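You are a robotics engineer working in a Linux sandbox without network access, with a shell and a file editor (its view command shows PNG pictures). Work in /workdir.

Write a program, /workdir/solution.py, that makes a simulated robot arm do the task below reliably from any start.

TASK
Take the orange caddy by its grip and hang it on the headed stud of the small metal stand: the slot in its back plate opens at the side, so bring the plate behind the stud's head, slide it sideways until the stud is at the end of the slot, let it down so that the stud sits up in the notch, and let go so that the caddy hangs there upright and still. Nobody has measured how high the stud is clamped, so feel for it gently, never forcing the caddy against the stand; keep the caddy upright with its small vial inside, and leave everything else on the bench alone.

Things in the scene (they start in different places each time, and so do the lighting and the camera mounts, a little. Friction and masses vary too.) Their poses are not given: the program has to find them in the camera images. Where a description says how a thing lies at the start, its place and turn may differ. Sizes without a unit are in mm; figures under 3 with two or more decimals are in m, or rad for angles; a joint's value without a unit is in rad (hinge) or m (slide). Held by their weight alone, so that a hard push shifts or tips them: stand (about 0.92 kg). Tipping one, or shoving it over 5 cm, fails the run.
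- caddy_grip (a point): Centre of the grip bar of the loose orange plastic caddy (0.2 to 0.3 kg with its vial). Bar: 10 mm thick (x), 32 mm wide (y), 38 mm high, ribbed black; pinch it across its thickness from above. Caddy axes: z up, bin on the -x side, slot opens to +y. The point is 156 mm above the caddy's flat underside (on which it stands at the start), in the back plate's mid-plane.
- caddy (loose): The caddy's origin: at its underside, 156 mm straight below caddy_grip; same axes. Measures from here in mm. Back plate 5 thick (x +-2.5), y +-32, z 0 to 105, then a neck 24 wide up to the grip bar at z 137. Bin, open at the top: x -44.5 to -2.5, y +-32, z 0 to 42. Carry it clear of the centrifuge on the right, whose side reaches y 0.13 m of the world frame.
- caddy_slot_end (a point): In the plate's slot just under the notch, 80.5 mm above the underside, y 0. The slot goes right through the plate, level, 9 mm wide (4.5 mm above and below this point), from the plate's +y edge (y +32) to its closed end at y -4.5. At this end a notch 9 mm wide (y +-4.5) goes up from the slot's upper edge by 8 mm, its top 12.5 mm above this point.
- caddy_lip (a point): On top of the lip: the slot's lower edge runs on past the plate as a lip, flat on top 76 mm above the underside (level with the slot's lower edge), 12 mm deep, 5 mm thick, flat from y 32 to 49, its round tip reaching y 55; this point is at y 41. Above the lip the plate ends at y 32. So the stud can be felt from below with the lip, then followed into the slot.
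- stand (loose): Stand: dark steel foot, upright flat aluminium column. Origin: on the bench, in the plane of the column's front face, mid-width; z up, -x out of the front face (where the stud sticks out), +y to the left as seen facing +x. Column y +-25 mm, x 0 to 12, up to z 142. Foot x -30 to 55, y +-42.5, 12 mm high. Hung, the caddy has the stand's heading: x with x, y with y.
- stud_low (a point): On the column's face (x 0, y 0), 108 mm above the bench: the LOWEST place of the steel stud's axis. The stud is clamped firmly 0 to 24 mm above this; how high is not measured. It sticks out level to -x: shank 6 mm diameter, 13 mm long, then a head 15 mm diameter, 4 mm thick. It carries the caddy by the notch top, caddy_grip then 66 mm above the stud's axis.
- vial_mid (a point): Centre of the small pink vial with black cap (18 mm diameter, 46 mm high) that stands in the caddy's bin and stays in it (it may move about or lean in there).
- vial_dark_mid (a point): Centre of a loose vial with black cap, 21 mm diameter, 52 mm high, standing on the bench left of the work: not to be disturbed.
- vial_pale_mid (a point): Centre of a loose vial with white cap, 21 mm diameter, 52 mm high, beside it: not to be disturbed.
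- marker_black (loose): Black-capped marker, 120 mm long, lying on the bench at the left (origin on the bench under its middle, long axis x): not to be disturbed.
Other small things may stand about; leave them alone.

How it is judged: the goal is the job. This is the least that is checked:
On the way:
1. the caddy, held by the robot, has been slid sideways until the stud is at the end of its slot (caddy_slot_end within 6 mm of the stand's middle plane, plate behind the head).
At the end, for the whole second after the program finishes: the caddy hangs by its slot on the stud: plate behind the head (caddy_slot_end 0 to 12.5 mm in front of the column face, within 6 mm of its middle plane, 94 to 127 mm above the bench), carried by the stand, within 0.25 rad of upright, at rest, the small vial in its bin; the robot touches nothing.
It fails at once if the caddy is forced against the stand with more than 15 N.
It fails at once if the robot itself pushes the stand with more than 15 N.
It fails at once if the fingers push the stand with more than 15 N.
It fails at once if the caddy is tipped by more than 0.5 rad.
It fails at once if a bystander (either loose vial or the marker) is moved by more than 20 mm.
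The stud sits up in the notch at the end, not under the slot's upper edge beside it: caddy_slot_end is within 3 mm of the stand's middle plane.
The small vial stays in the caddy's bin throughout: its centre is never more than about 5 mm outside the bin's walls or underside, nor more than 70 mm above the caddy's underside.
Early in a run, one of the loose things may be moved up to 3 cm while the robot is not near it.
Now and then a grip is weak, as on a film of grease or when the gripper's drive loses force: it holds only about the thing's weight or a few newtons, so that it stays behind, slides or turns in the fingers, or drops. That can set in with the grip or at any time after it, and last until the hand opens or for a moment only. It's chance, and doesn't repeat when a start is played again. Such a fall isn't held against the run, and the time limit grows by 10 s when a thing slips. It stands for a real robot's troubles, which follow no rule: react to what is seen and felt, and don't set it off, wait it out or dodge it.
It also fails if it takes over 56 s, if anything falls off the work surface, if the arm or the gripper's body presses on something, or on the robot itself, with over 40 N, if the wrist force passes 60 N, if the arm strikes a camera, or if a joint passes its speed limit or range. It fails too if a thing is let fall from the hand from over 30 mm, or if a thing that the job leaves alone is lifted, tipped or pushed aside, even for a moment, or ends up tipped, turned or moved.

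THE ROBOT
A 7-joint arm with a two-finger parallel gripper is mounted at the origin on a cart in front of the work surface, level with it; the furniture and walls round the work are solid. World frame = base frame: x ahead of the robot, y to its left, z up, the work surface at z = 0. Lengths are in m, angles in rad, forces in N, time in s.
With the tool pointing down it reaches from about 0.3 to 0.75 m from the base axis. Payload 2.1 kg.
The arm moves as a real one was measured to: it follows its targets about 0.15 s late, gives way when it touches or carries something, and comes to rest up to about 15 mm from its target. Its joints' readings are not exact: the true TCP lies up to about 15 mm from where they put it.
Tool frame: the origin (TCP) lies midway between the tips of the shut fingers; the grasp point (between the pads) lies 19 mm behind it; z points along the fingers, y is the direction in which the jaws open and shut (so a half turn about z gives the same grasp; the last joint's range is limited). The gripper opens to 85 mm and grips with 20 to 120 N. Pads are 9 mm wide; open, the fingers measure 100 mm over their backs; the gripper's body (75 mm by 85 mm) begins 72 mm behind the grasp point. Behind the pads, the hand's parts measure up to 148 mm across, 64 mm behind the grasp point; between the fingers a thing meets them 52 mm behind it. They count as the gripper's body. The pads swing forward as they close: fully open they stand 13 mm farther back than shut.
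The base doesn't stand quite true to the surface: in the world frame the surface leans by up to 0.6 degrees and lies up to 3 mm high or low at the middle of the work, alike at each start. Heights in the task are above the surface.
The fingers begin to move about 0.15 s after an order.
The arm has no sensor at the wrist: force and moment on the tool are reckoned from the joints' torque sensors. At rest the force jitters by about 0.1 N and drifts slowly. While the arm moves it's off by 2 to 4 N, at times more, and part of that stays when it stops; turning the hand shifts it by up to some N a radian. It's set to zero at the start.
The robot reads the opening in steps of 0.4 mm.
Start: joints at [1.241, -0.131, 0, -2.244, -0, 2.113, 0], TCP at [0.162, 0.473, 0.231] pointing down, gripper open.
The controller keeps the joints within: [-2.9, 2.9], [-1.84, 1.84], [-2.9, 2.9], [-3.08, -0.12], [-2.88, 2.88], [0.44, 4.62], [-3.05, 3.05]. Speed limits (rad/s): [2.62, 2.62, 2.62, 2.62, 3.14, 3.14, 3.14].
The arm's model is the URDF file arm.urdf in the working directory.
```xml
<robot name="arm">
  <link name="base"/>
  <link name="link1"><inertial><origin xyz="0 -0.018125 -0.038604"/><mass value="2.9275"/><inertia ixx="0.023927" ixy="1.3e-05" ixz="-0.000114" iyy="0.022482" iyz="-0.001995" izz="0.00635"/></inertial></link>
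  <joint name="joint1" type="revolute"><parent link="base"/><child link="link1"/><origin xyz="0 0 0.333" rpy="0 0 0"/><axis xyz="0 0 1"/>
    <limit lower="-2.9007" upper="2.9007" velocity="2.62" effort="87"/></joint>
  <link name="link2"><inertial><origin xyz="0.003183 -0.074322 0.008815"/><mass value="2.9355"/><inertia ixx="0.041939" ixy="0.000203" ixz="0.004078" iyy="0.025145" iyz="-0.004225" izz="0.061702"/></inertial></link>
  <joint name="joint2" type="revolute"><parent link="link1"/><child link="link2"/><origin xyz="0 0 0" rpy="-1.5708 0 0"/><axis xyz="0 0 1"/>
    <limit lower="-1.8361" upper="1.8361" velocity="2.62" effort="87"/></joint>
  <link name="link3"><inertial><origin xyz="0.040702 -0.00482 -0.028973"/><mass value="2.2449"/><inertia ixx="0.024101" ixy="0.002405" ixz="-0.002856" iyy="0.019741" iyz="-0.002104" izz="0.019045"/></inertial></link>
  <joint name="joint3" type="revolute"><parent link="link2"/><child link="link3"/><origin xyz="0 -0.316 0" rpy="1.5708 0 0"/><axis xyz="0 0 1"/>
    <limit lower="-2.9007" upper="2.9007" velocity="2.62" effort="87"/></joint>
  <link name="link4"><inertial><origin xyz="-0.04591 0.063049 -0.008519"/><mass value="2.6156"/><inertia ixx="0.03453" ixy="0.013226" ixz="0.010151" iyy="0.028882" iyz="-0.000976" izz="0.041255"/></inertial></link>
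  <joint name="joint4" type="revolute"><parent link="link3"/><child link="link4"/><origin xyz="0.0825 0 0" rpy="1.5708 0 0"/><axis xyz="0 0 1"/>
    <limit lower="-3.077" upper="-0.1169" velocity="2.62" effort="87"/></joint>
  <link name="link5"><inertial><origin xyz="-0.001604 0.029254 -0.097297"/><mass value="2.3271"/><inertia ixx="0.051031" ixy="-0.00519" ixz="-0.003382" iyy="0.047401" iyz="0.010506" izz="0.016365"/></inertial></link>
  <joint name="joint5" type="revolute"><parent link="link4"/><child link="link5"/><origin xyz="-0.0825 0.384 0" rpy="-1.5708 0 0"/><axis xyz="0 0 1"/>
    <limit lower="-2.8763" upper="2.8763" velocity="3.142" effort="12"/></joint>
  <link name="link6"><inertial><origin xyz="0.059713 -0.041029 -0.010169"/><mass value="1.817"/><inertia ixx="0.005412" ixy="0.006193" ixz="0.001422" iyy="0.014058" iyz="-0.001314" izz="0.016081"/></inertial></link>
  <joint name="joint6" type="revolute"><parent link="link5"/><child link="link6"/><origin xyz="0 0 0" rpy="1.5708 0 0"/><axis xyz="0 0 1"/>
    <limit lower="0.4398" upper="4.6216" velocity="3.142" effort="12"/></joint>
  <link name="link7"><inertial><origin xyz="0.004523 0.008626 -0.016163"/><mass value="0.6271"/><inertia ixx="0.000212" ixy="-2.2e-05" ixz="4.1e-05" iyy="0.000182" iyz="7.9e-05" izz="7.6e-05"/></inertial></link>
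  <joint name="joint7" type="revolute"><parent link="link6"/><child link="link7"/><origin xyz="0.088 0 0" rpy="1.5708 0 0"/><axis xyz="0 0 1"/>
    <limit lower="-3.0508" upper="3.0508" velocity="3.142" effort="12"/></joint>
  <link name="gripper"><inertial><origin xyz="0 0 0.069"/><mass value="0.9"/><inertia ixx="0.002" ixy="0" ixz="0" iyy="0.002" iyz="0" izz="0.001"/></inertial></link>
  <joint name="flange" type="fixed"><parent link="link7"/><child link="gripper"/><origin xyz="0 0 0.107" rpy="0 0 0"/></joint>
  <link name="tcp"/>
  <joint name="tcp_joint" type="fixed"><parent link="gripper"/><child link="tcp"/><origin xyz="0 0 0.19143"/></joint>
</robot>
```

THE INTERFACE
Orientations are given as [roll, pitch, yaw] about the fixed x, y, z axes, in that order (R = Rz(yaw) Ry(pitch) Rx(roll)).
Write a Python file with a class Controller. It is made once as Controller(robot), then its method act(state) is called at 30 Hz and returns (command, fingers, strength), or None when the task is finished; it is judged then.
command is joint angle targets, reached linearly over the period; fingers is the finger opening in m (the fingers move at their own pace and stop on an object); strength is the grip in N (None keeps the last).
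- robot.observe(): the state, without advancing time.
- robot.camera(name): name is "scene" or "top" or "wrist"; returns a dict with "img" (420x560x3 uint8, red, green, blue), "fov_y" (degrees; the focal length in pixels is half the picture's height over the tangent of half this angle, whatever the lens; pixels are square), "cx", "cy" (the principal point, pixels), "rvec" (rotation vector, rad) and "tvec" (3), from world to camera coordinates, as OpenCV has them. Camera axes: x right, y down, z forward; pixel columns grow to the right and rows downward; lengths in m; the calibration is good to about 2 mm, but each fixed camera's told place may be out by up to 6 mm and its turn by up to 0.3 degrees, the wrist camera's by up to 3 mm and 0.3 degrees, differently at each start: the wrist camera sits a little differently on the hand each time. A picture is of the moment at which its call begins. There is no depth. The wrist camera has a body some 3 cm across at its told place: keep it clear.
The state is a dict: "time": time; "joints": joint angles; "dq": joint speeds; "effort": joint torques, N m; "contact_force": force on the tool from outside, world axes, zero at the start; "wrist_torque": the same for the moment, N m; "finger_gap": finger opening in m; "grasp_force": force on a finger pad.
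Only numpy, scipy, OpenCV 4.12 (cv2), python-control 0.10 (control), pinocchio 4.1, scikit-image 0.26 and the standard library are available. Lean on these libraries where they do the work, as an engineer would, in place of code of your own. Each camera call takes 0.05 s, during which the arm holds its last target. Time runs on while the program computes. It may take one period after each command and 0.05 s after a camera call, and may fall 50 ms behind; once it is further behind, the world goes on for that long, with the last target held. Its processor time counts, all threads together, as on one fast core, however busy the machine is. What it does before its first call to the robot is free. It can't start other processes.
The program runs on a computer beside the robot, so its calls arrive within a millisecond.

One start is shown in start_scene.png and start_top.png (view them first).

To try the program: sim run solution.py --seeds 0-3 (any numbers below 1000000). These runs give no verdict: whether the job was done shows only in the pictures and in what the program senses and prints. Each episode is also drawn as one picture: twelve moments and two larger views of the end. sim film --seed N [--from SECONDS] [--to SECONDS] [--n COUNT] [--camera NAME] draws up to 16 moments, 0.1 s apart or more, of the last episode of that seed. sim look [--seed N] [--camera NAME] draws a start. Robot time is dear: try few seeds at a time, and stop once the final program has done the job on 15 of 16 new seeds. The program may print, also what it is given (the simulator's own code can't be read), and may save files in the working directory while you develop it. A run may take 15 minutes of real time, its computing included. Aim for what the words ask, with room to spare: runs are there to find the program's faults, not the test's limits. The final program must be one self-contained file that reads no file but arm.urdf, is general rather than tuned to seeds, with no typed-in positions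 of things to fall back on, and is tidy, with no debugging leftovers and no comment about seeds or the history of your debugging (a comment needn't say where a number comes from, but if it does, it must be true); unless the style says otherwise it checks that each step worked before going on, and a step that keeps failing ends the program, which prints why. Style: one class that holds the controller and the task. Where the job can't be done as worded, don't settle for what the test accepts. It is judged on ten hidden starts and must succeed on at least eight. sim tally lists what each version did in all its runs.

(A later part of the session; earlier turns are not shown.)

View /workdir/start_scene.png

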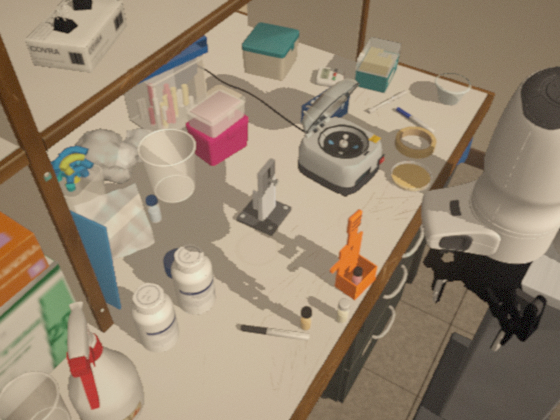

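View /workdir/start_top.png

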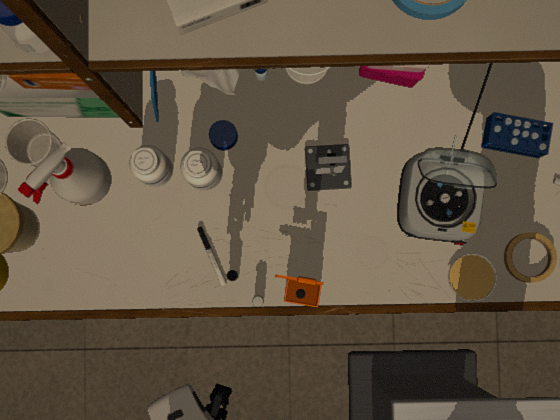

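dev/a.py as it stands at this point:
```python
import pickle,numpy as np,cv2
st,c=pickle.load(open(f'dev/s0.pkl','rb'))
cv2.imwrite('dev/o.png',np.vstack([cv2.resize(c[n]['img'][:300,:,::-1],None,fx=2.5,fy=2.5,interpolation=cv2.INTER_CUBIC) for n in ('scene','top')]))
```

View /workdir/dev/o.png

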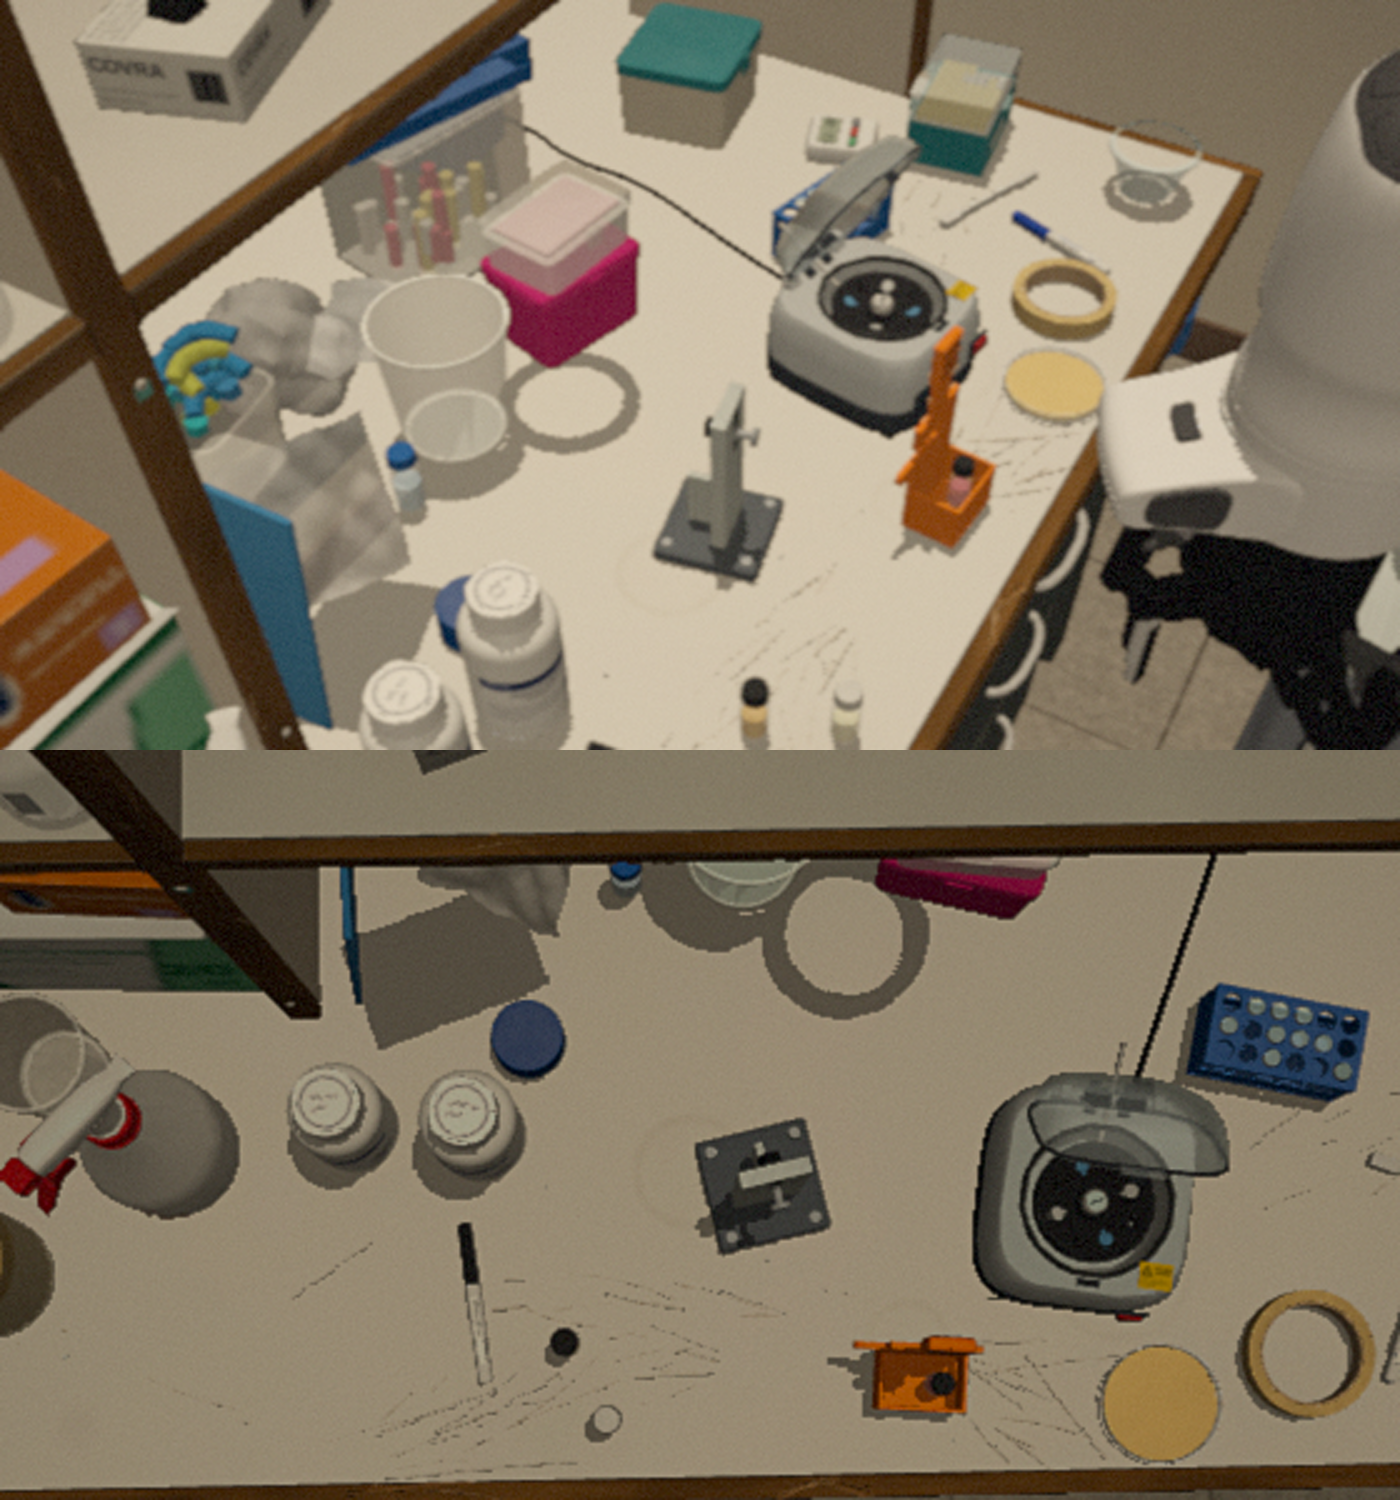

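```bash
cd /workdir; cat > dev/a.py <<'E'
import pickle,numpy as np,cv2
np.set_printoptions(precision=3,suppress=True)
st,c=pickle.load(open(f'dev/s0.pkl','rb'))
def P(c):
    f=210/np.tan(np.radians(c['fov_y']/2));K=np.array([[f,0,c['cx']],[0,f,c['cy']],[0,0,1]])
    return K@np.c_[cv2.Rodrigues(c['rvec'])[0],c['tvec']]
for a,b in [((142,388),(183,889)),((288,732),(290,1004)),((950,338),(953,1342)),((730,405),(776,1172)),((755,690),(564,1342)),((848,695),(606,1419)),((502,590),(460,1108)),((912,145),(1130,1172))]:
    a=np.array(a)/2.5;b=(np.array(b)-[0,750])/2.5
    X=cv2.triangulatePoints(P(c['scene']),P(c['top']),a,b).ravel();X/=X[3];p=P(c['top'])@X;print(X,p[:2]/p[2]-b)
E
python dev/a.py
```

```text
[0.671 0.642 0.372 1.   ] [-0.092 -0.102]
[0.672 0.643 0.07  1.   ] [-0.091 -0.119]
[0.419 0.191 0.174 1.   ] [-0.235 -0.622]
[0.536 0.302 0.145 1.   ] [-0.223 -0.449]
[0.429 0.452 0.054 1.   ] [-0.395 -0.85 ]
[0.373 0.423 0.052 1.   ] [-0.356 -0.866]
[0.584 0.515 0.134 1.   ] [-0.032 -0.052]
[0.515 0.087 0.243 1.   ] [0.965 2.423]
```

```bash
cd /workdir; cat > dev/probe1.py <<'E'
import pickle,numpy as np,pinocchio as pin
def Rz(a): return pin.rpy.rpyToMatrix(0,0,a)
def down(yaw): return pin.rpy.rpyToMatrix(np.pi,0,yaw-np.pi/2)
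class Controller:
    def __init__(s,robot):
        s.m=pin.buildModelFromUrdf('arm.urdf');s.d=s.m.createData();s.f=s.m.getFrameId('tcp')
        s.r=robot;s.g=s.run();s.log=[];s.pics=[];s.gap=.04
    def fk(s,q):
        pin.framesForwardKinematics(s.m,s.d,q);return s.d.oMf[s.f].homogeneous.copy()
    def ik(s,p,R,q):
        q=q.copy()
        for i in range(30):
            T=s.fk(q);e=np.r_[p-T[:3,3],pin.log3(R@T[:3,:3].T)]
            if np.abs(e).max()<1e-6:break
            J=pin.computeFrameJacobian(s.m,s.d,q,s.f,pin.LOCAL_WORLD_ALIGNED)
            k=[0,1,3,4,5,6]
            q[k]+=np.linalg.solve(J[:,k],e)*min(1,.3/np.abs(e).max())
        return q
    def act(s,st):
        s.st=st
        try: next(s.g)
        except StopIteration:
            pickle.dump((s.log,s.pics),open('dev/p1.pkl','wb'));return None
        s.log.append((st,s.q.copy()))
        return s.q,s.gap,40
    def mv(s,p,yaw,T,lin=False):
        q0=s.q.copy();q1=s.ik(np.array(p),down(yaw),q0 if q0[6]>1 else q0+[-.7,0,0,0,0,0,2]);n=int(T*30)
        for i in range(1,n+1):
            u=i/n;u=u if lin else u**3*(10-15*u+6*u*u);s.q=q0+(q1-q0)*u;yield
    def wait(s,T):
        for i in range(int(T*30)):yield
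    def pic(s): s.pics.append((s.r.observe(),s.r.camera('wrist')))
    def run(s):
        s.q=s.st['joints'].copy()
        yield from s.mv([.42,.20,.24],0,2.0);yield from s.wait(1);s.pic()
        yield from s.mv([.42,.20,.20],0,.8);yield from s.wait(.7);s.pic()
        yield from s.mv([.52,.26,.20],.23,1.2);yield from s.wait(1);s.pic()
        for p in ([.52,.26,.215],[.52,.26,.2],[.52,.275,.2],[.52,.26,.2],[.505,.26,.2],[.52,.26,.2]):
            yield from s.mv(p,.23,1.5,True);yield from s.wait(.5)
        s.pic()
E
sim run dev/probe1.py --seeds 0; cat > dev/b.py <<'E'
import pickle,numpy as np,cv2,pinocchio as pin,matplotlib.pyplot as plt
m=pin.buildModelFromUrdf('arm.urdf');d=m.createData();f=m.getFrameId('tcp')
def fk(q):
    pin.framesForwardKinematics(m,d,q);return d.oMf[f].homogeneous.copy()
log,pics=pickle.load(open('dev/p1.pkl','rb'))
t=np.array([l[0]['time'] for l in log]);q=np.array([l[0]['joints'] for l in log]);qc=np.array([l[1] for l in log])
p=np.array([fk(x)[:3,3] for x in q]);pc=np.array([fk(x)[:3,3] for x in qc]);F=np.array([l[0]['contact_force'] for l in log])
fig,a=plt.subplots(5,1,figsize=(16,16))
k=t>6.3
a[0].plot(t[k],(p-pc[-1])[k]*1e3);a[0].set_prop_cycle(None);a[0].plot(t[k],(pc-pc[-1])[k]*1e3,'--')
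a[1].plot(t,(q-qc)*1e3);a[1].set_ylim(-15,15);a[1].legend(range(1,8));a[2].plot(t,F);a[3].plot(t,[l[0]['wrist_torque'] for l in log])
a[4].plot(t,[l[0]['effort']-pin.computeGeneralizedGravity(m,d,l[0]['joints']) for l in log]);a[4].set_ylim(-3,3)
for x in a:x.grid()
plt.tight_layout();plt.savefig('dev/o.png',dpi=90)
I=[cv2.resize(c['img'][...,::-1],None,fx=1.6,fy=1.6,interpolation=cv2.INTER_CUBIC) for _,c in pics]
cv2.imwrite('dev/o2.png',np.vstack([np.hstack(I[:2]),np.hstack(I[2:])]))
E
python dev/b.py
```

View /workdir/dev/o.png

View /workdir/dev/o2.png

```text
seed 0: ran (20.2 s)
  peaks (forces smoothed over 0.04 s; joint_speed as a share of its limit): {'wrist_N': 1.08, 'joint_speed': 0.58}
seed 0 drawn, picture: /workdir/pics/film_3_0.png
1 run
```

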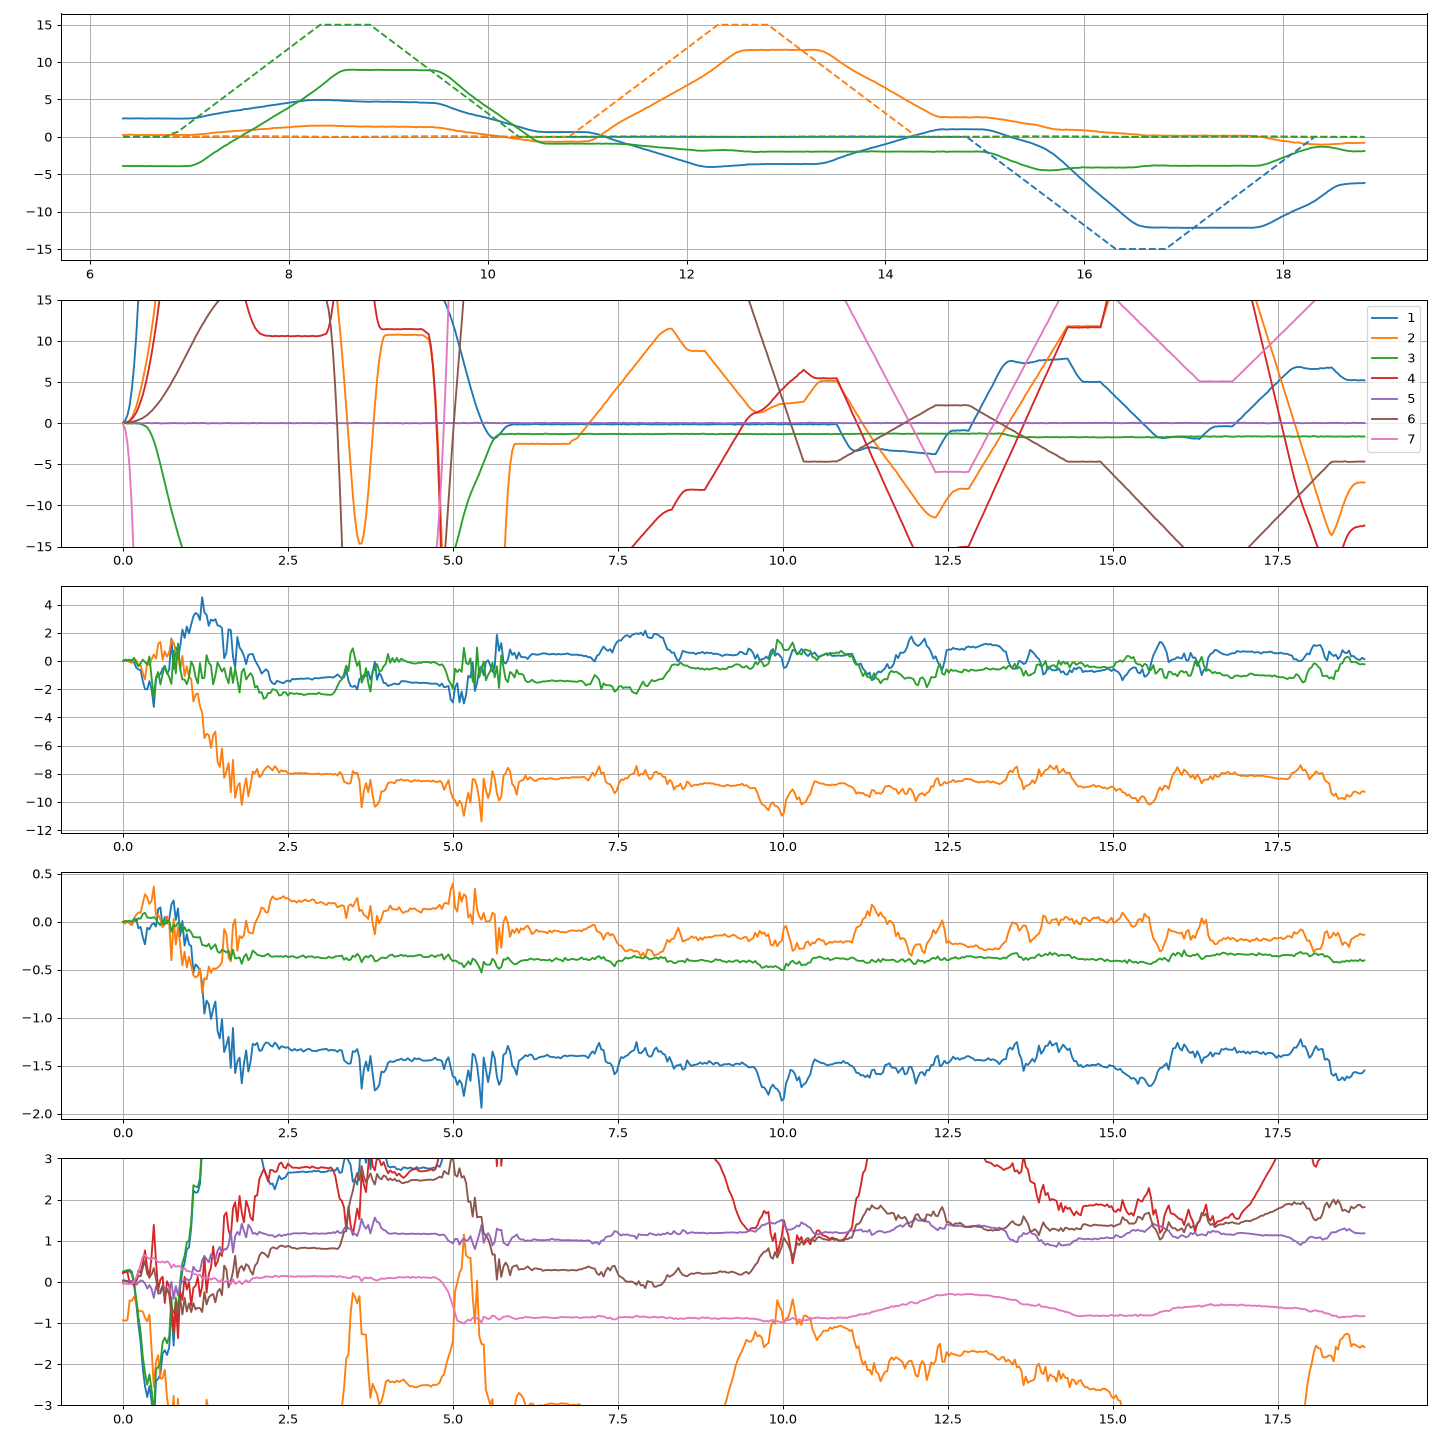

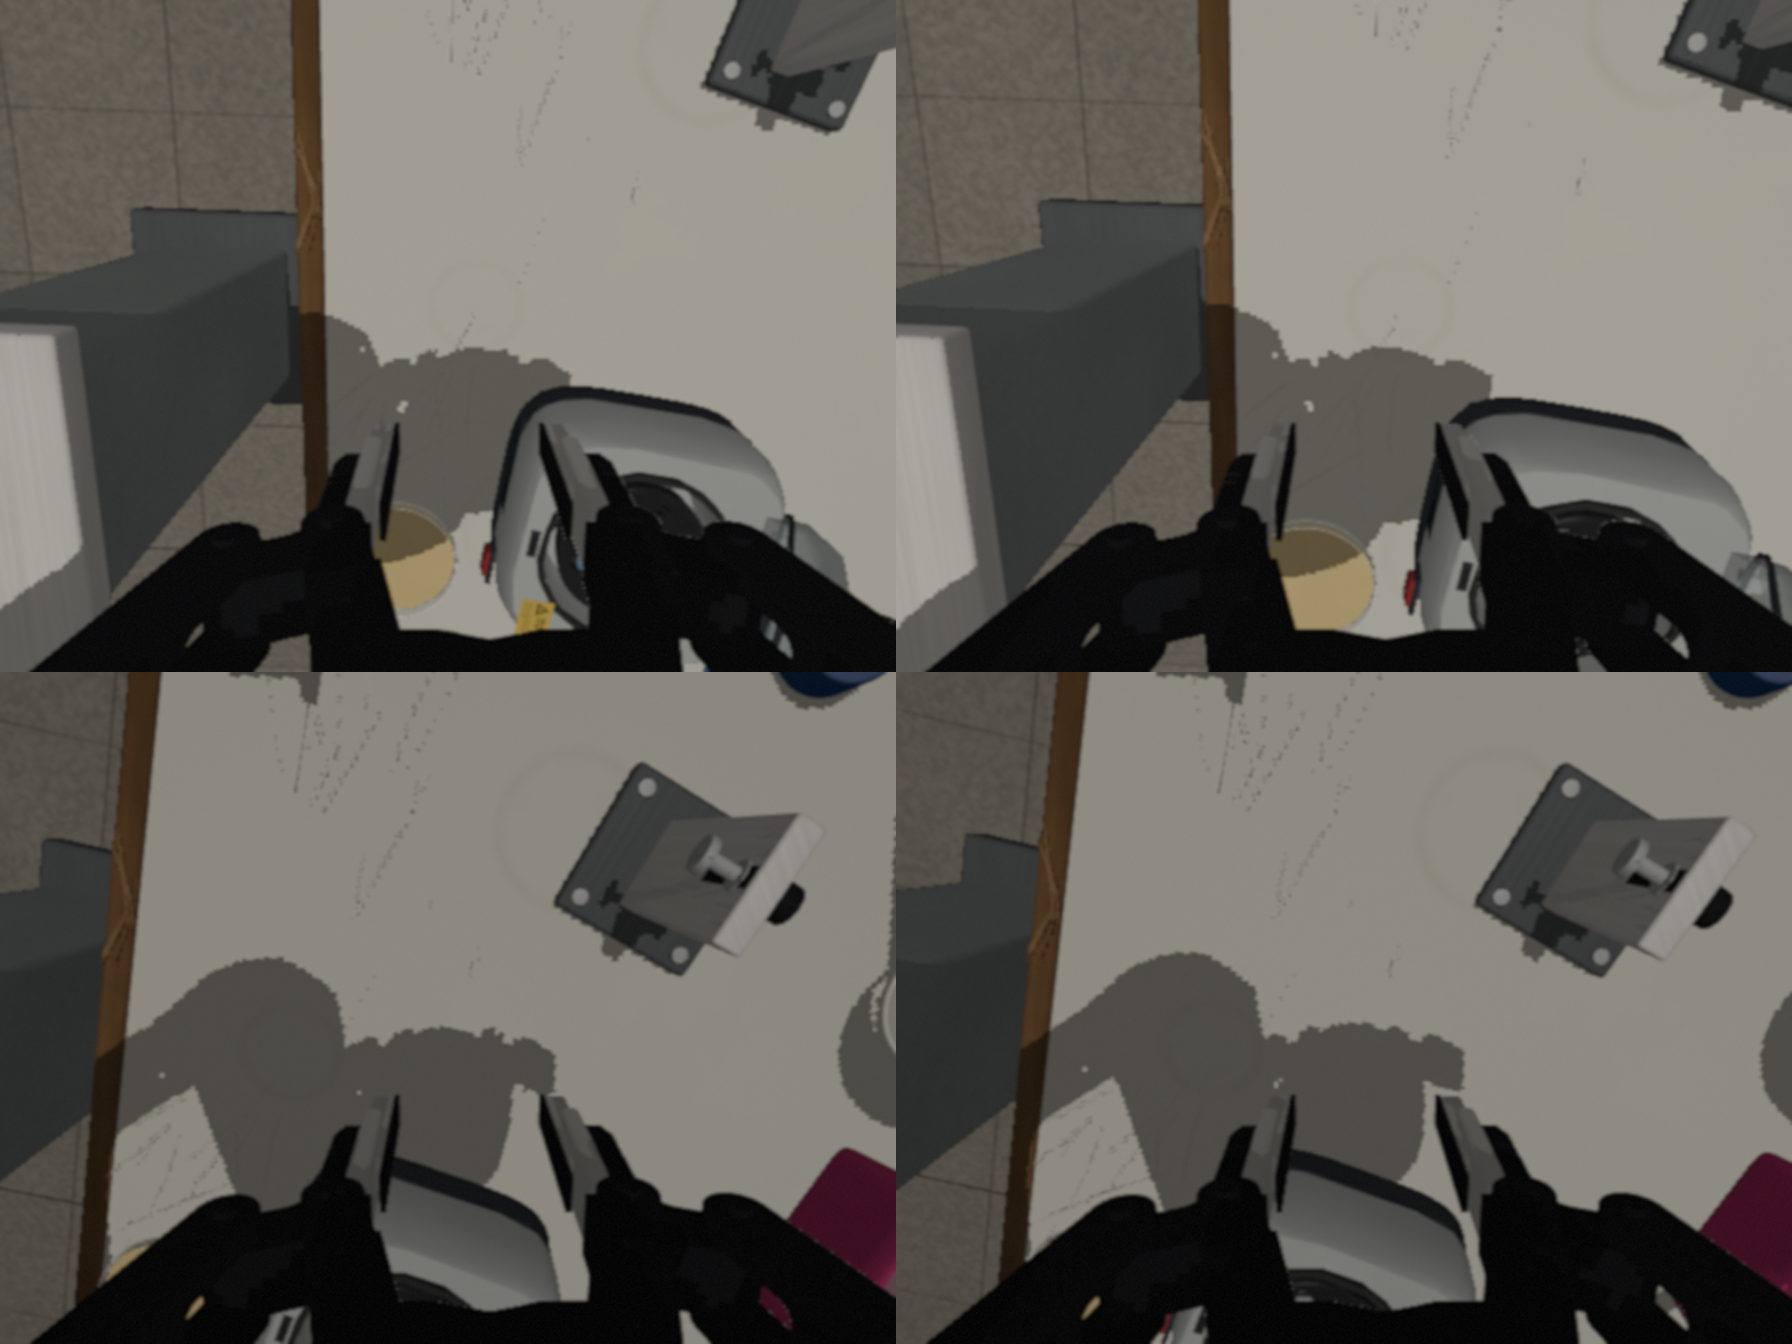

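```bash
cd /workdir; cat > dev/c.py <<'E'
import pickle,numpy as np,cv2,pinocchio as pin,matplotlib.pyplot as plt
m=pin.buildModelFromUrdf('arm.urdf');d=m.createData();f=m.getFrameId('tcp');g=m.getFrameId('gripper')
log,pics=pickle.load(open('dev/p1.pkl','rb'))
t=np.array([l[0]['time'] for l in log]);q=np.array([l[0]['joints'] for l in log]);qc=np.array([l[1] for l in log]);dq=np.array([l[0]['dq'] for l in log])
qc=np.r_[qc[:1],qc[:-1]]
tau=[]
for a,b in zip(q,qc):
    J=pin.computeFrameJacobian(m,d,a,g,pin.LOCAL_WORLD_ALIGNED)
    K=np.diag([40,30,50,25,35,25,10.])+J.T@np.diag([750,750,750,15,15,15.])@J
    tau.append(K@(b-a))
tau=np.array(tau)
fig,a=plt.subplots(7,2,figsize=(20,18))
k=t>6
for j in range(7):
    a[j,0].plot(t[k],(q-qc[-1])[k,j]*1e3,t[k],(qc-qc[-1])[k,j]*1e3);a[j,0].grid()
    a[j,1].plot(t,tau[:,j],t,dq[:,j]*50);a[j,1].set_ylim(-4,4);a[j,1].grid()
plt.tight_layout();plt.savefig('dev/o.png',dpi=80)
E
python dev/c.py
```

View /workdir/dev/o.png

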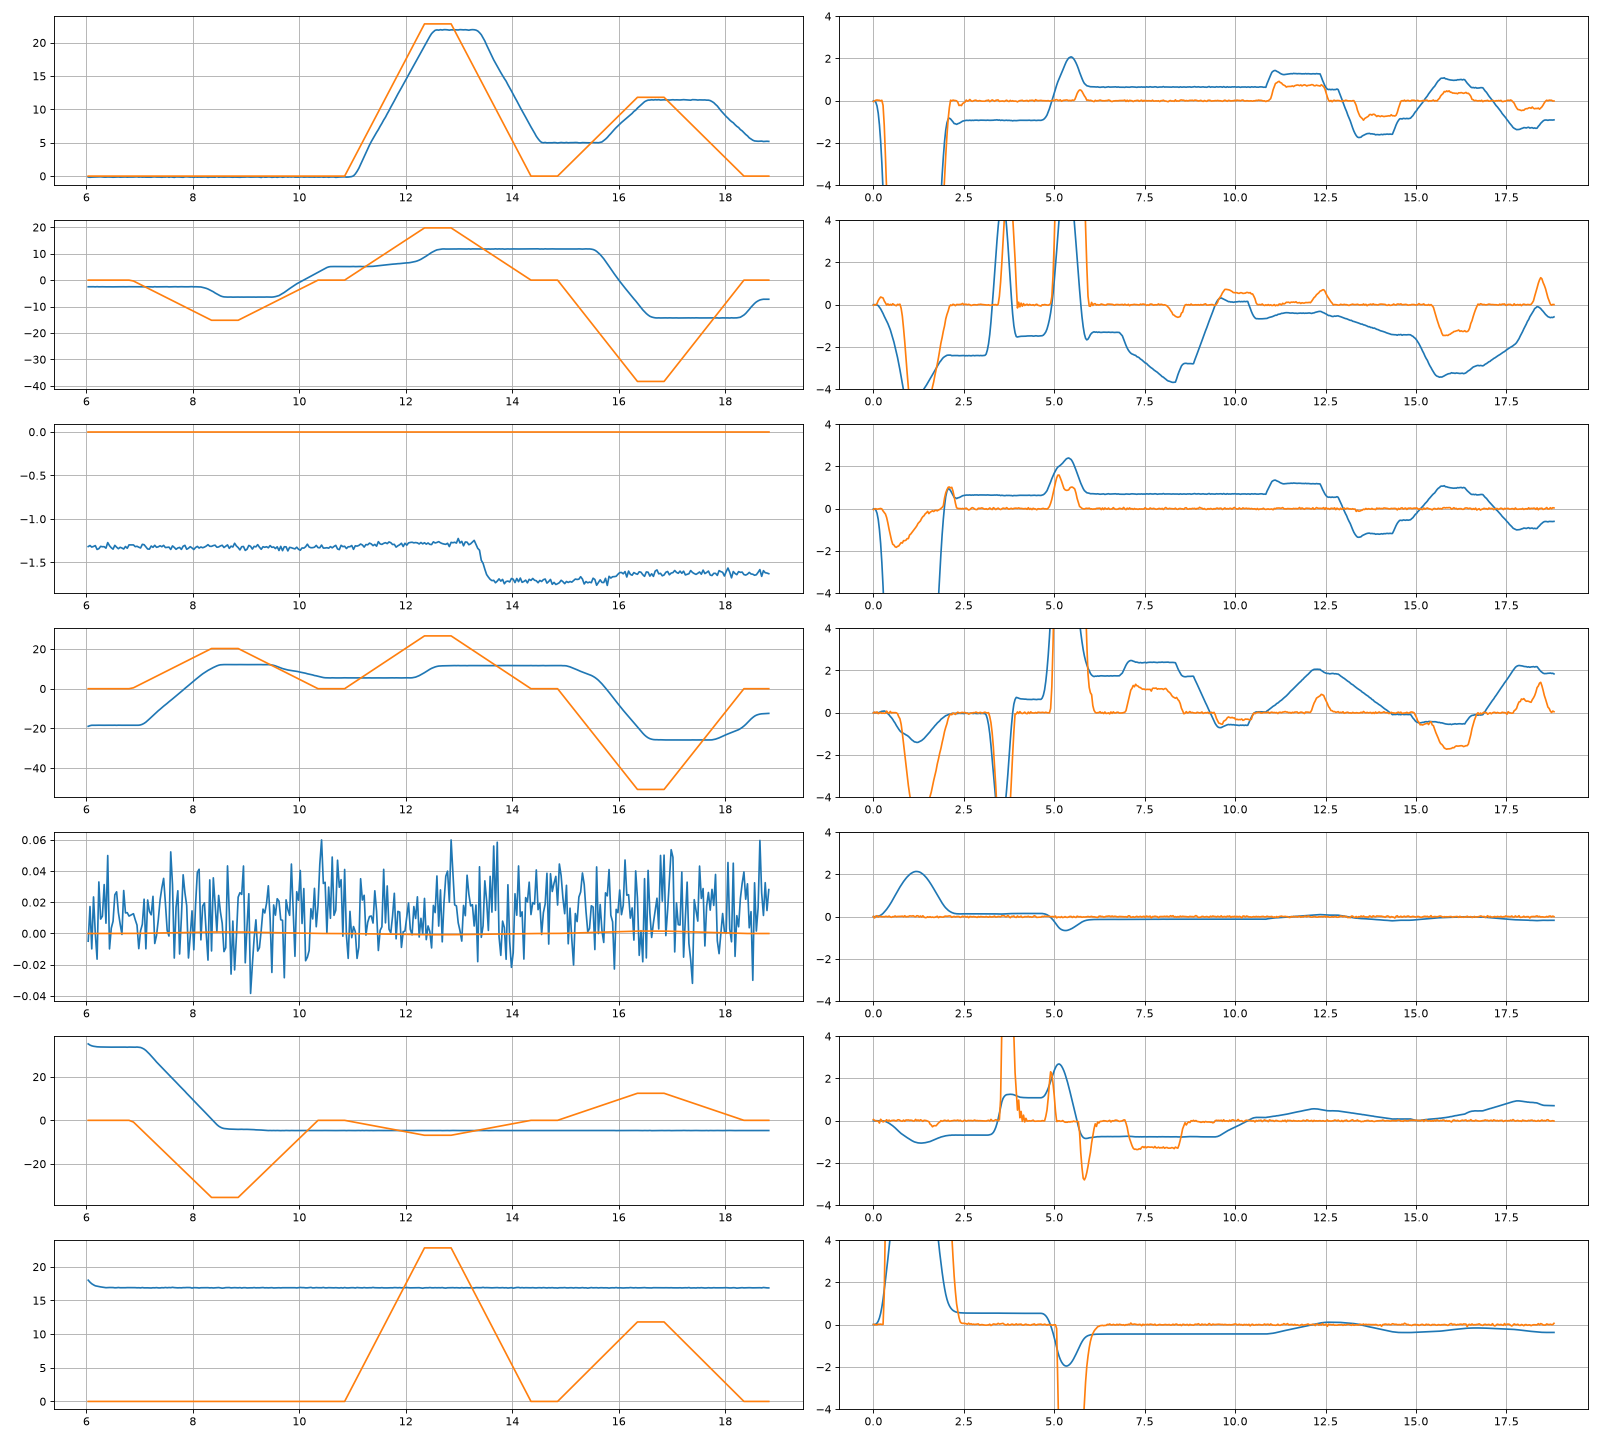

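```bash
cd /workdir; which gcc cc g++; python -c "import numba" ; cat > dev/c.py <<'E'
import pickle,numpy as np,pinocchio as pin
from scipy.optimize import least_squares
from scipy.signal import savgol_filter
np.set_printoptions(precision=3,suppress=True,linewidth=150)
m=pin.buildModelFromUrdf('arm.urdf');d=m.createData()
log,pics=pickle.load(open('dev/p1.pkl','rb'))
t=np.array([l[0]['time'] for l in log]);q=np.array([l[0]['joints'] for l in log]);qc=np.array([l[1] for l in log]);dq=np.array([l[0]['dq'] for l in log])
ddq=np.gradient(dq,t,axis=0)
ID=np.array([pin.rnea(m,d,a,b,c)-pin.computeGeneralizedGravity(m,d,a) for a,b,c in zip(q,dq,ddq)])
G=np.array([pin.computeGeneralizedGravity(m,d,a).copy() for a in q])
mv=np.abs(dq)>.004; mv&=np.roll(mv,1,0)&np.roll(mv,-1,0)
for fr in ('gripper','tcp'):
  J=np.array([pin.computeFrameJacobian(m,d,a,m.getFrameId(fr),pin.LOCAL_WORLD_ALIGNED) for a in q])
  A=np.einsum('nij,nik->njk',J[:,:3],J[:,:3]);B=np.einsum('nij,nik->njk',J[:,3:],J[:,3:])
  Kq=np.array([40,30,50,25,35,25,10.]);Dq=np.array([4,6,5,5,3,2,1.])
  def res(p):
    kq,kx,kr,dqq,dx,dr,dl,ar=p[:8];fc=p[8:15];b=p[15:22];v=p[22:29]
    c=np.array([np.interp(t-dl,t+1/30,qc[:,j]) for j in range(7)]).T
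    K=kq*np.diag(Kq)+kx*A+kr*B;D=dqq*np.diag(Dq)+dx*A+dr*B
    r=np.einsum('njk,nk->nj',K,c-q)-np.einsum('njk,nk->nj',D,dq)-ID-ar*ddq-fc*np.sign(dq)-b-v*dq
    return np.r_[r[mv],(kq-1)*100,(dqq-1)*10,v*.1,b*.01,(fc-.5)*.01]
  o=least_squares(res,np.r_[1,750,15,1,37,2,.02,.1,np.ones(7),np.zeros(14)],loss='soft_l1',f_scale=.1,x_scale='jac')
  print(fr,o.x[:8],o.x[8:].reshape(3,7),np.std(o.fun),np.median(np.abs(o.fun)),sep='\n')
E
python dev/c.py
```

```text
gripper
[  1.    609.285  12.43    1.001  29.957   1.844   0.065   0.062]
[[ 0.715  1.033  0.618  0.845  0.5    0.866  0.448]
 [-0.15  -1.376  0.037  0.699  0.     0.105  0.046]
 [ 1.012  0.259  0.227  0.349  0.     0.234 -0.095]]
0.08577670159210432
0.028104890779125185
tcp
[  1.    135.708   0.554   1.      3.632   1.304  -0.026   0.161]
[[ 0.291  0.446 -0.105  0.474  0.5    0.889  0.255]
 [-0.125 -0.477  0.637  0.091 -0.    -0.024  0.038]
 [ 3.374 -0.991 -5.003  2.981  0.     1.283 -0.428]]
0.2645374045778254
0.06835378798688711
which: no gcc in (/usr/local/sbin:/usr/local/bin:/usr/sbin:/usr/bin:/sbin:/bin)
which: no cc in (/usr/local/sbin:/usr/local/bin:/usr/sbin:/usr/bin:/sbin:/bin)
which: no g++ in (/usr/local/sbin:/usr/local/bin:/usr/sbin:/usr/bin:/sbin:/bin)
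Traceback (most recent call last):
  File "<string>", line 1, in <module>
    import numba
ModuleNotFoundError: No module named 'numba'
```

```bash
cd /workdir; cat > dev/armsim.py <<'E'
import numpy as np,pinocchio as pin
np.set_printoptions(precision=3,suppress=True,linewidth=150)
class Arm:
    def __init__(s,q,fs=1,ks=1,delay=.065,mass=0):
        s.m=pin.buildModelFromUrdf('/workdir/arm.urdf');s.d=s.m.createData();s.g=s.m.getFrameId('gripper');s.f=s.m.getFrameId('tcp')
        s.q=q.copy();s.v=np.zeros(7);s.t=0;s.ht=[-1,0];s.hq=[q.copy(),q.copy()]
        s.fc=np.array([.715,1.03,.62,.845,.8,.866,.448])*fs;s.b=np.array([-.15,-1.376,.037,.7,0,.1,.046]);s.vis=np.array([1,.26,.23,.35,.2,.23,0])
        s.ks=ks;s.delay=delay;s.fr=np.zeros(7);s.mass=mass;s.ext=None;s.F=np.zeros(3)
    def step(s,c,T=1/30):
        s.ht.append(s.t+T);s.hq.append(c.copy());s.ht=s.ht[-8:];s.hq=s.hq[-8:];H=np.array(s.hq)
        n=int(round(T*300));h=T/n
        J=pin.computeFrameJacobian(s.m,s.d,s.q,s.g,pin.LOCAL_WORLD_ALIGNED)
        A=J[:3].T@J[:3];B=J[3:].T@J[3:]
        K=s.ks*(np.diag([40,30,50,25,35,25,10.])+609*A+12.4*B);D=np.diag(np.array([4,6,5,5,3,2,1.])+s.vis)+30*A+1.84*B
        M=pin.crba(s.m,s.d,s.q);M=np.triu(M)+np.triu(M,1).T+.062*np.eye(7)
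        W=np.linalg.inv(M+h*D)*h
        Jt=pin.computeFrameJacobian(s.m,s.d,s.q,s.f,pin.LOCAL_WORLD_ALIGNED)[:3]
        for i in range(n):
            s.t+=h;tt=s.t-s.delay
            c=np.array([np.interp(tt,s.ht,H[:,j]) for j in range(7)])
            s.F=np.zeros(3)
            if s.ext:
                pin.framesForwardKinematics(s.m,s.d,s.q);s.F=s.ext(s.d.oMf[s.f].translation)
            v=s.v+W@(K@(c-s.q)-D@s.v-s.b+Jt.T@(s.F+[0,0,-9.81*s.mass])+s.fr)
            for it in range(4):
                for j in range(7):
                    f=min(max(s.fr[j]-v[j]/W[j,j],-s.fc[j]),s.fc[j]);v+=W[:,j]*(f-s.fr[j]);s.fr[j]=f
            s.v=v;s.q=s.q+h*v
if __name__=='__main__':
    import pickle
    log,_=pickle.load(open('dev/p1.pkl','rb'));a=Arm(log[0][0]['joints']);E=[];pc=log[0][1]
    for st,c in log:
        if st['time']-a.t>.02:a.step(pc,st['time']-a.t)
        E.append(a.q-st['joints']);a.step(c);pc=c
    E=np.array(E)*1e3;print(np.abs(E[200:]).max(0),E[200:].std(0),np.abs(E).max(0))
E
python dev/armsim.py
cat > dev/servo.py <<'E'
import sys;sys.path.insert(0,'dev')
from armsim import *
from multiprocessing import Pool
m=pin.buildModelFromUrdf('arm.urdf');d=m.createData();g=m.getFrameId('gripper');f=m.getFrameId('tcp')
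def fk(q):
    pin.framesForwardKinematics(m,d,q);return d.oMf[f].homogeneous.copy()
R=pin.rpy.rpyToMatrix(np.pi,0,-np.pi/2)
def ik(p,q):
    q=q.copy();k=[0,1,3,4,5,6]
    for i in range(30):
        T=fk(q);e=np.r_[p-T[:3,3],pin.log3(R@T[:3,:3].T)]
        if np.abs(e).max()<1e-7:break
        J=pin.computeFrameJacobian(m,d,q,f,pin.LOCAL_WORLD_ALIGNED);q[k]+=np.linalg.solve(J[:,k],e)*min(1,.3/np.abs(e).max())
    return q
W=[([.43,.25,.137],1),([.43,.25,.16],.8),([.53,.27,.16],1.5),([.53,.27,.16],.5),([.565,.28,.16],1.5),([.565,.28,.16],.5),([.565,.28,.185],3),([.565,.28,.1835],.5),([.565,.28,.1835],.3),([.555,.32,.1835],2.5),([.555,.32,.1835],.4),([.555,.32,.174],1.2),([.555,.32,.174],1)]
P=[np.array(W[0][0])]
for p,T in W:
    p0=P[-1];n=int(T*30)
    for i in range(1,n+1):u=i/n;P.append(p0+(np.array(p)-p0)*u*u*(3-2*u))
P=np.array(P);q=np.array([.5,.3,0,-2,0,2.3,2]);Q=[]
for p in P:q=ik(p,q);Q.append(q)
Q=np.array(Q);V=np.gradient(Q,1/30,axis=0);Ac=np.gradient(V,1/30,axis=0)
FC=np.array([.72,1.03,.62,.85,.8,.87,.45])
def run(par,fs=1,ks=1,delay=.065,mass=.25):
    ki,kf,e0,ff,kp,kd,v0=par
    a=Arm(Q[0],fs,ks,delay,mass);I=np.zeros(7);s=np.zeros(7);E=[];dt=1/30
    I=a.b+pin.computeFrameJacobian(m,d,Q[0],f,pin.LOCAL_WORLD_ALIGNED)[2]*2.
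    for i in range(len(Q)-3):
        J=pin.computeFrameJacobian(m,d,a.q,g,pin.LOCAL_WORLD_ALIGNED);A=J[:3].T@J[:3];B=J[3:].T@J[3:]
        K=np.diag([40,30,50,25,35,25,10.])+609*A+12.4*B;D=np.diag([4.5,6.3,5.2,5.3,3.2,2.2,1.])+30*A+1.84*B
        e=Q[i]-a.q;ev=V[i]-a.v
        I=I+ki*dt*K@e
        w=V[i+3]+kf*e
        s=np.tanh(w/v0)
        tau=D@V[i+3]+pin.rnea(m,d,a.q,V[i+3]*0,Ac[i+3])-pin.computeGeneralizedGravity(m,d,a.q)+ff*FC*s+I+kp*K@e+kd*D@ev
        T=fk(a.q);E.append(T[:3,3]+.065*T[:3,2]-P[i]+[0,0,.065])
        a.step(Q[i+3]+np.linalg.solve(K,tau))
    return np.array(E)*1e3
C=[(1,1,.065),(1.3,1,.065),(.75,1,.065),(np.array([1.2,.8,1,1.25,1,.8,1]),1.15,.08)]
def cost(par):
    r=[run(par,*c)[125:] for c in C];return [np.sqrt((e**2).mean()) for e in r]+[np.abs(e).max() for e in r]
if __name__=='__main__':
    L=[(ki,kf,0,ff,kp,kd,v0) for ki in (1.5,3) for kf in (2,6) for ff in (.8,1) for kp,kd in ((0,0),(.4,0),(.4,.4)) for v0 in (.002,.006)]
    with Pool(4) as p:
        for l,c in sorted(zip(L,p.map(cost,L)),key=lambda x:sum(x[1][:4])):print(l,np.array(c))
E
time OMP_NUM_THREADS=1 python dev/servo.py
```

```text
[0.355 2.474 0.41  2.389 0.053 0.851 0.254] [0.036 0.7   0.071 0.692 0.019 0.349 0.02 ] [1.773 4.709 1.352 4.022 0.053 1.917 3.968]
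(3, 2, 0, 0.8, 0.4, 0.4, 0.002) [0.287 0.46  0.117 0.266 1.962 2.483 0.808 1.502]
(3, 6, 0, 0.8, 0.4, 0.4, 0.002) [0.274 0.486 0.107 0.285 1.774 2.321 0.632 1.365]
(3, 2, 0, 0.8, 0.4, 0, 0.002) [0.289 0.445 0.144 0.332 1.891 1.785 0.873 2.067]
(1.5, 2, 0, 0.8, 0.4, 0.4, 0.002) [0.288 0.552 0.105 0.299 1.627 2.238 0.477 1.299]
(1.5, 6, 0, 0.8, 0.4, 0.4, 0.002) [0.279 0.568 0.1   0.317 1.527 2.114 0.438 1.387]
(3, 6, 0, 0.8, 0.4, 0, 0.002) [0.274 0.484 0.134 0.375 1.696 1.972 0.694 1.431]
(3, 6, 0, 0.8, 0.4, 0.4, 0.006) [0.297 0.51  0.196 0.272 1.861 2.483 1.018 1.104]
(3, 6, 0, 0.8, 0.4, 0, 0.006) [0.297 0.45  0.21  0.32  1.443 1.932 0.901 1.391]
(1.5, 2, 0, 0.8, 0.4, 0, 0.002) [0.292 0.549 0.121 0.332 1.707 2.222 0.551 1.563]
(3, 2, 0, 1, 0.4, 0.4, 0.006) [0.272 0.376 0.281 0.372 1.5   2.034 0.995 1.818]
(3, 2, 0, 0.8, 0.4, 0.4, 0.006) [0.308 0.481 0.236 0.284 1.733 2.26  1.241 1.923]
(1.5, 6, 0, 0.8, 0.4, 0, 0.002) [0.281 0.582 0.11  0.347 1.564 2.197 0.446 1.428]
(3, 2, 0, 1, 0.4, 0.4, 0.002) [0.134 0.35  0.269 0.58  1.061 2.323 1.611 3.099]
(3, 2, 0, 1, 0.4, 0, 0.006) [0.298 0.389 0.271 0.383 1.62  2.25  1.04  1.882]
(3, 6, 0, 0.8, 0, 0, 0.002) [0.35  0.595 0.137 0.33  2.197 2.904 0.866 1.841]
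(1.5, 6, 0, 0.8, 0.4, 0, 0.006) [0.303 0.621 0.198 0.291 1.034 2.147 0.696 1.171]
(3, 2, 0, 0.8, 0.4, 0, 0.006) [0.321 0.504 0.259 0.333 1.863 2.46  1.362 2.161]
(3, 2, 0, 0.8, 0, 0, 0.002) [0.357 0.575 0.155 0.339 2.376 3.08  1.014 2.244]
(1.5, 6, 0, 0.8, 0.4, 0.4, 0.006) [0.341 0.644 0.19  0.276 1.782 2.245 0.893 1.141]
(1.5, 2, 0, 1, 0.4, 0.4, 0.002) [0.109 0.375 0.346 0.666 0.672 1.89  1.591 3.098]
(3, 6, 0, 0.8, 0, 0, 0.006) [0.37  0.593 0.215 0.32  2.338 2.967 1.34  1.675]
(1.5, 2, 0, 1, 0.4, 0.4, 0.006) [0.299 0.478 0.301 0.432 1.415 2.064 0.984 1.919]
(3, 2, 0, 1, 0, 0, 0.006) [0.302 0.454 0.339 0.418 1.713 2.503 1.21  1.998]
(1.5, 2, 0, 0.8, 0, 0, 0.002) [0.355 0.664 0.132 0.365 2.084 2.842 0.645 1.746]
(1.5, 6, 0, 0.8, 0, 0, 0.002) [0.354 0.686 0.12  0.359 1.946 2.689 0.526 1.597]
(3, 2, 0, 0.8, 0, 0, 0.006) [0.364 0.573 0.266 0.338 2.038 2.769 1.411 2.233]
(3, 2, 0, 1, 0, 0, 0.002) [0.185 0.445 0.344 0.571 1.439 2.888 1.913 3.327]
(1.5, 2, 0, 1, 0.4, 0, 0.006) [0.311 0.479 0.308 0.469 1.539 2.197 1.033 2.251]
(1.5, 2, 0, 1, 0, 0, 0.002) [0.141 0.46  0.365 0.62  0.962 2.419 1.747 3.338]
(1.5, 2, 0, 0.8, 0.4, 0.4, 0.006) [0.376 0.647 0.251 0.34  1.688 2.314 1.156 1.838]
(1.5, 2, 0, 0.8, 0.4, 0, 0.006) [0.378 0.647 0.262 0.358 1.801 2.453 1.272 1.997]
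(3, 6, 0, 1, 0, 0, 0.006) [0.269 0.452 0.333 0.607 1.834 2.744 1.773 2.209]
(3, 2, 0, 1, 0.4, 0, 0.002) [0.16  0.339 0.402 0.763 1.181 1.859 2.288 3.281]
(1.5, 2, 0, 1, 0.4, 0, 0.002) [0.126 0.375 0.408 0.769 0.787 1.934 1.735 3.24 ]
(3, 6, 0, 1, 0, 0, 0.002) [0.149 0.445 0.427 0.663 1.143 2.549 1.682 2.533]
(1.5, 6, 0, 0.8, 0, 0, 0.006) [0.422 0.738 0.222 0.364 2.199 2.959 1.136 2.047]
(3, 6, 0, 1, 0.4, 0.4, 0.006) [0.214 0.343 0.405 0.801 1.117 1.34  1.715 2.511]
(1.5, 6, 0, 1, 0, 0, 0.006) [0.279 0.562 0.339 0.59  1.768 2.63  1.586 2.24 ]
(1.5, 6, 0, 1, 0, 0, 0.002) [0.126 0.473 0.442 0.729 0.851 2.269 1.653 2.69 ]
(1.5, 2, 0, 1, 0, 0, 0.006) [0.341 0.581 0.356 0.502 1.679 2.591 1.106 2.372]
(1.5, 6, 0, 1, 0.4, 0.4, 0.006) [0.231 0.455 0.364 0.778 1.245 2.104 1.786 2.818]
(1.5, 2, 0, 0.8, 0, 0, 0.006) [0.435 0.743 0.278 0.387 2.094 2.971 1.329 2.142]
(1.5, 6, 0, 1, 0.4, 0, 0.006) [0.221 0.416 0.43  0.952 0.878 1.391 1.818 3.112]
(3, 6, 0, 1, 0.4, 0.4, 0.002) [0.115 0.349 0.544 1.047 0.857 2.101 1.88  3.013]
(1.5, 6, 0, 1, 0.4, 0.4, 0.002) [0.105 0.38  0.545 1.053 0.627 1.793 2.025 2.764]
(3, 6, 0, 1, 0.4, 0, 0.006) [0.245 0.349 0.527 1.203 1.041 1.256 1.758 4.204]
(1.5, 6, 0, 1, 0.4, 0, 0.002) [0.11  0.381 0.653 1.311 0.625 1.833 1.963 3.429]
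(3, 6, 0, 1, 0.4, 0, 0.002) [0.137 0.341 0.556 1.604 0.919 1.753 2.042 4.762]

real	0m22.619s
user	1m26.783s
sys	0m0.055s
```

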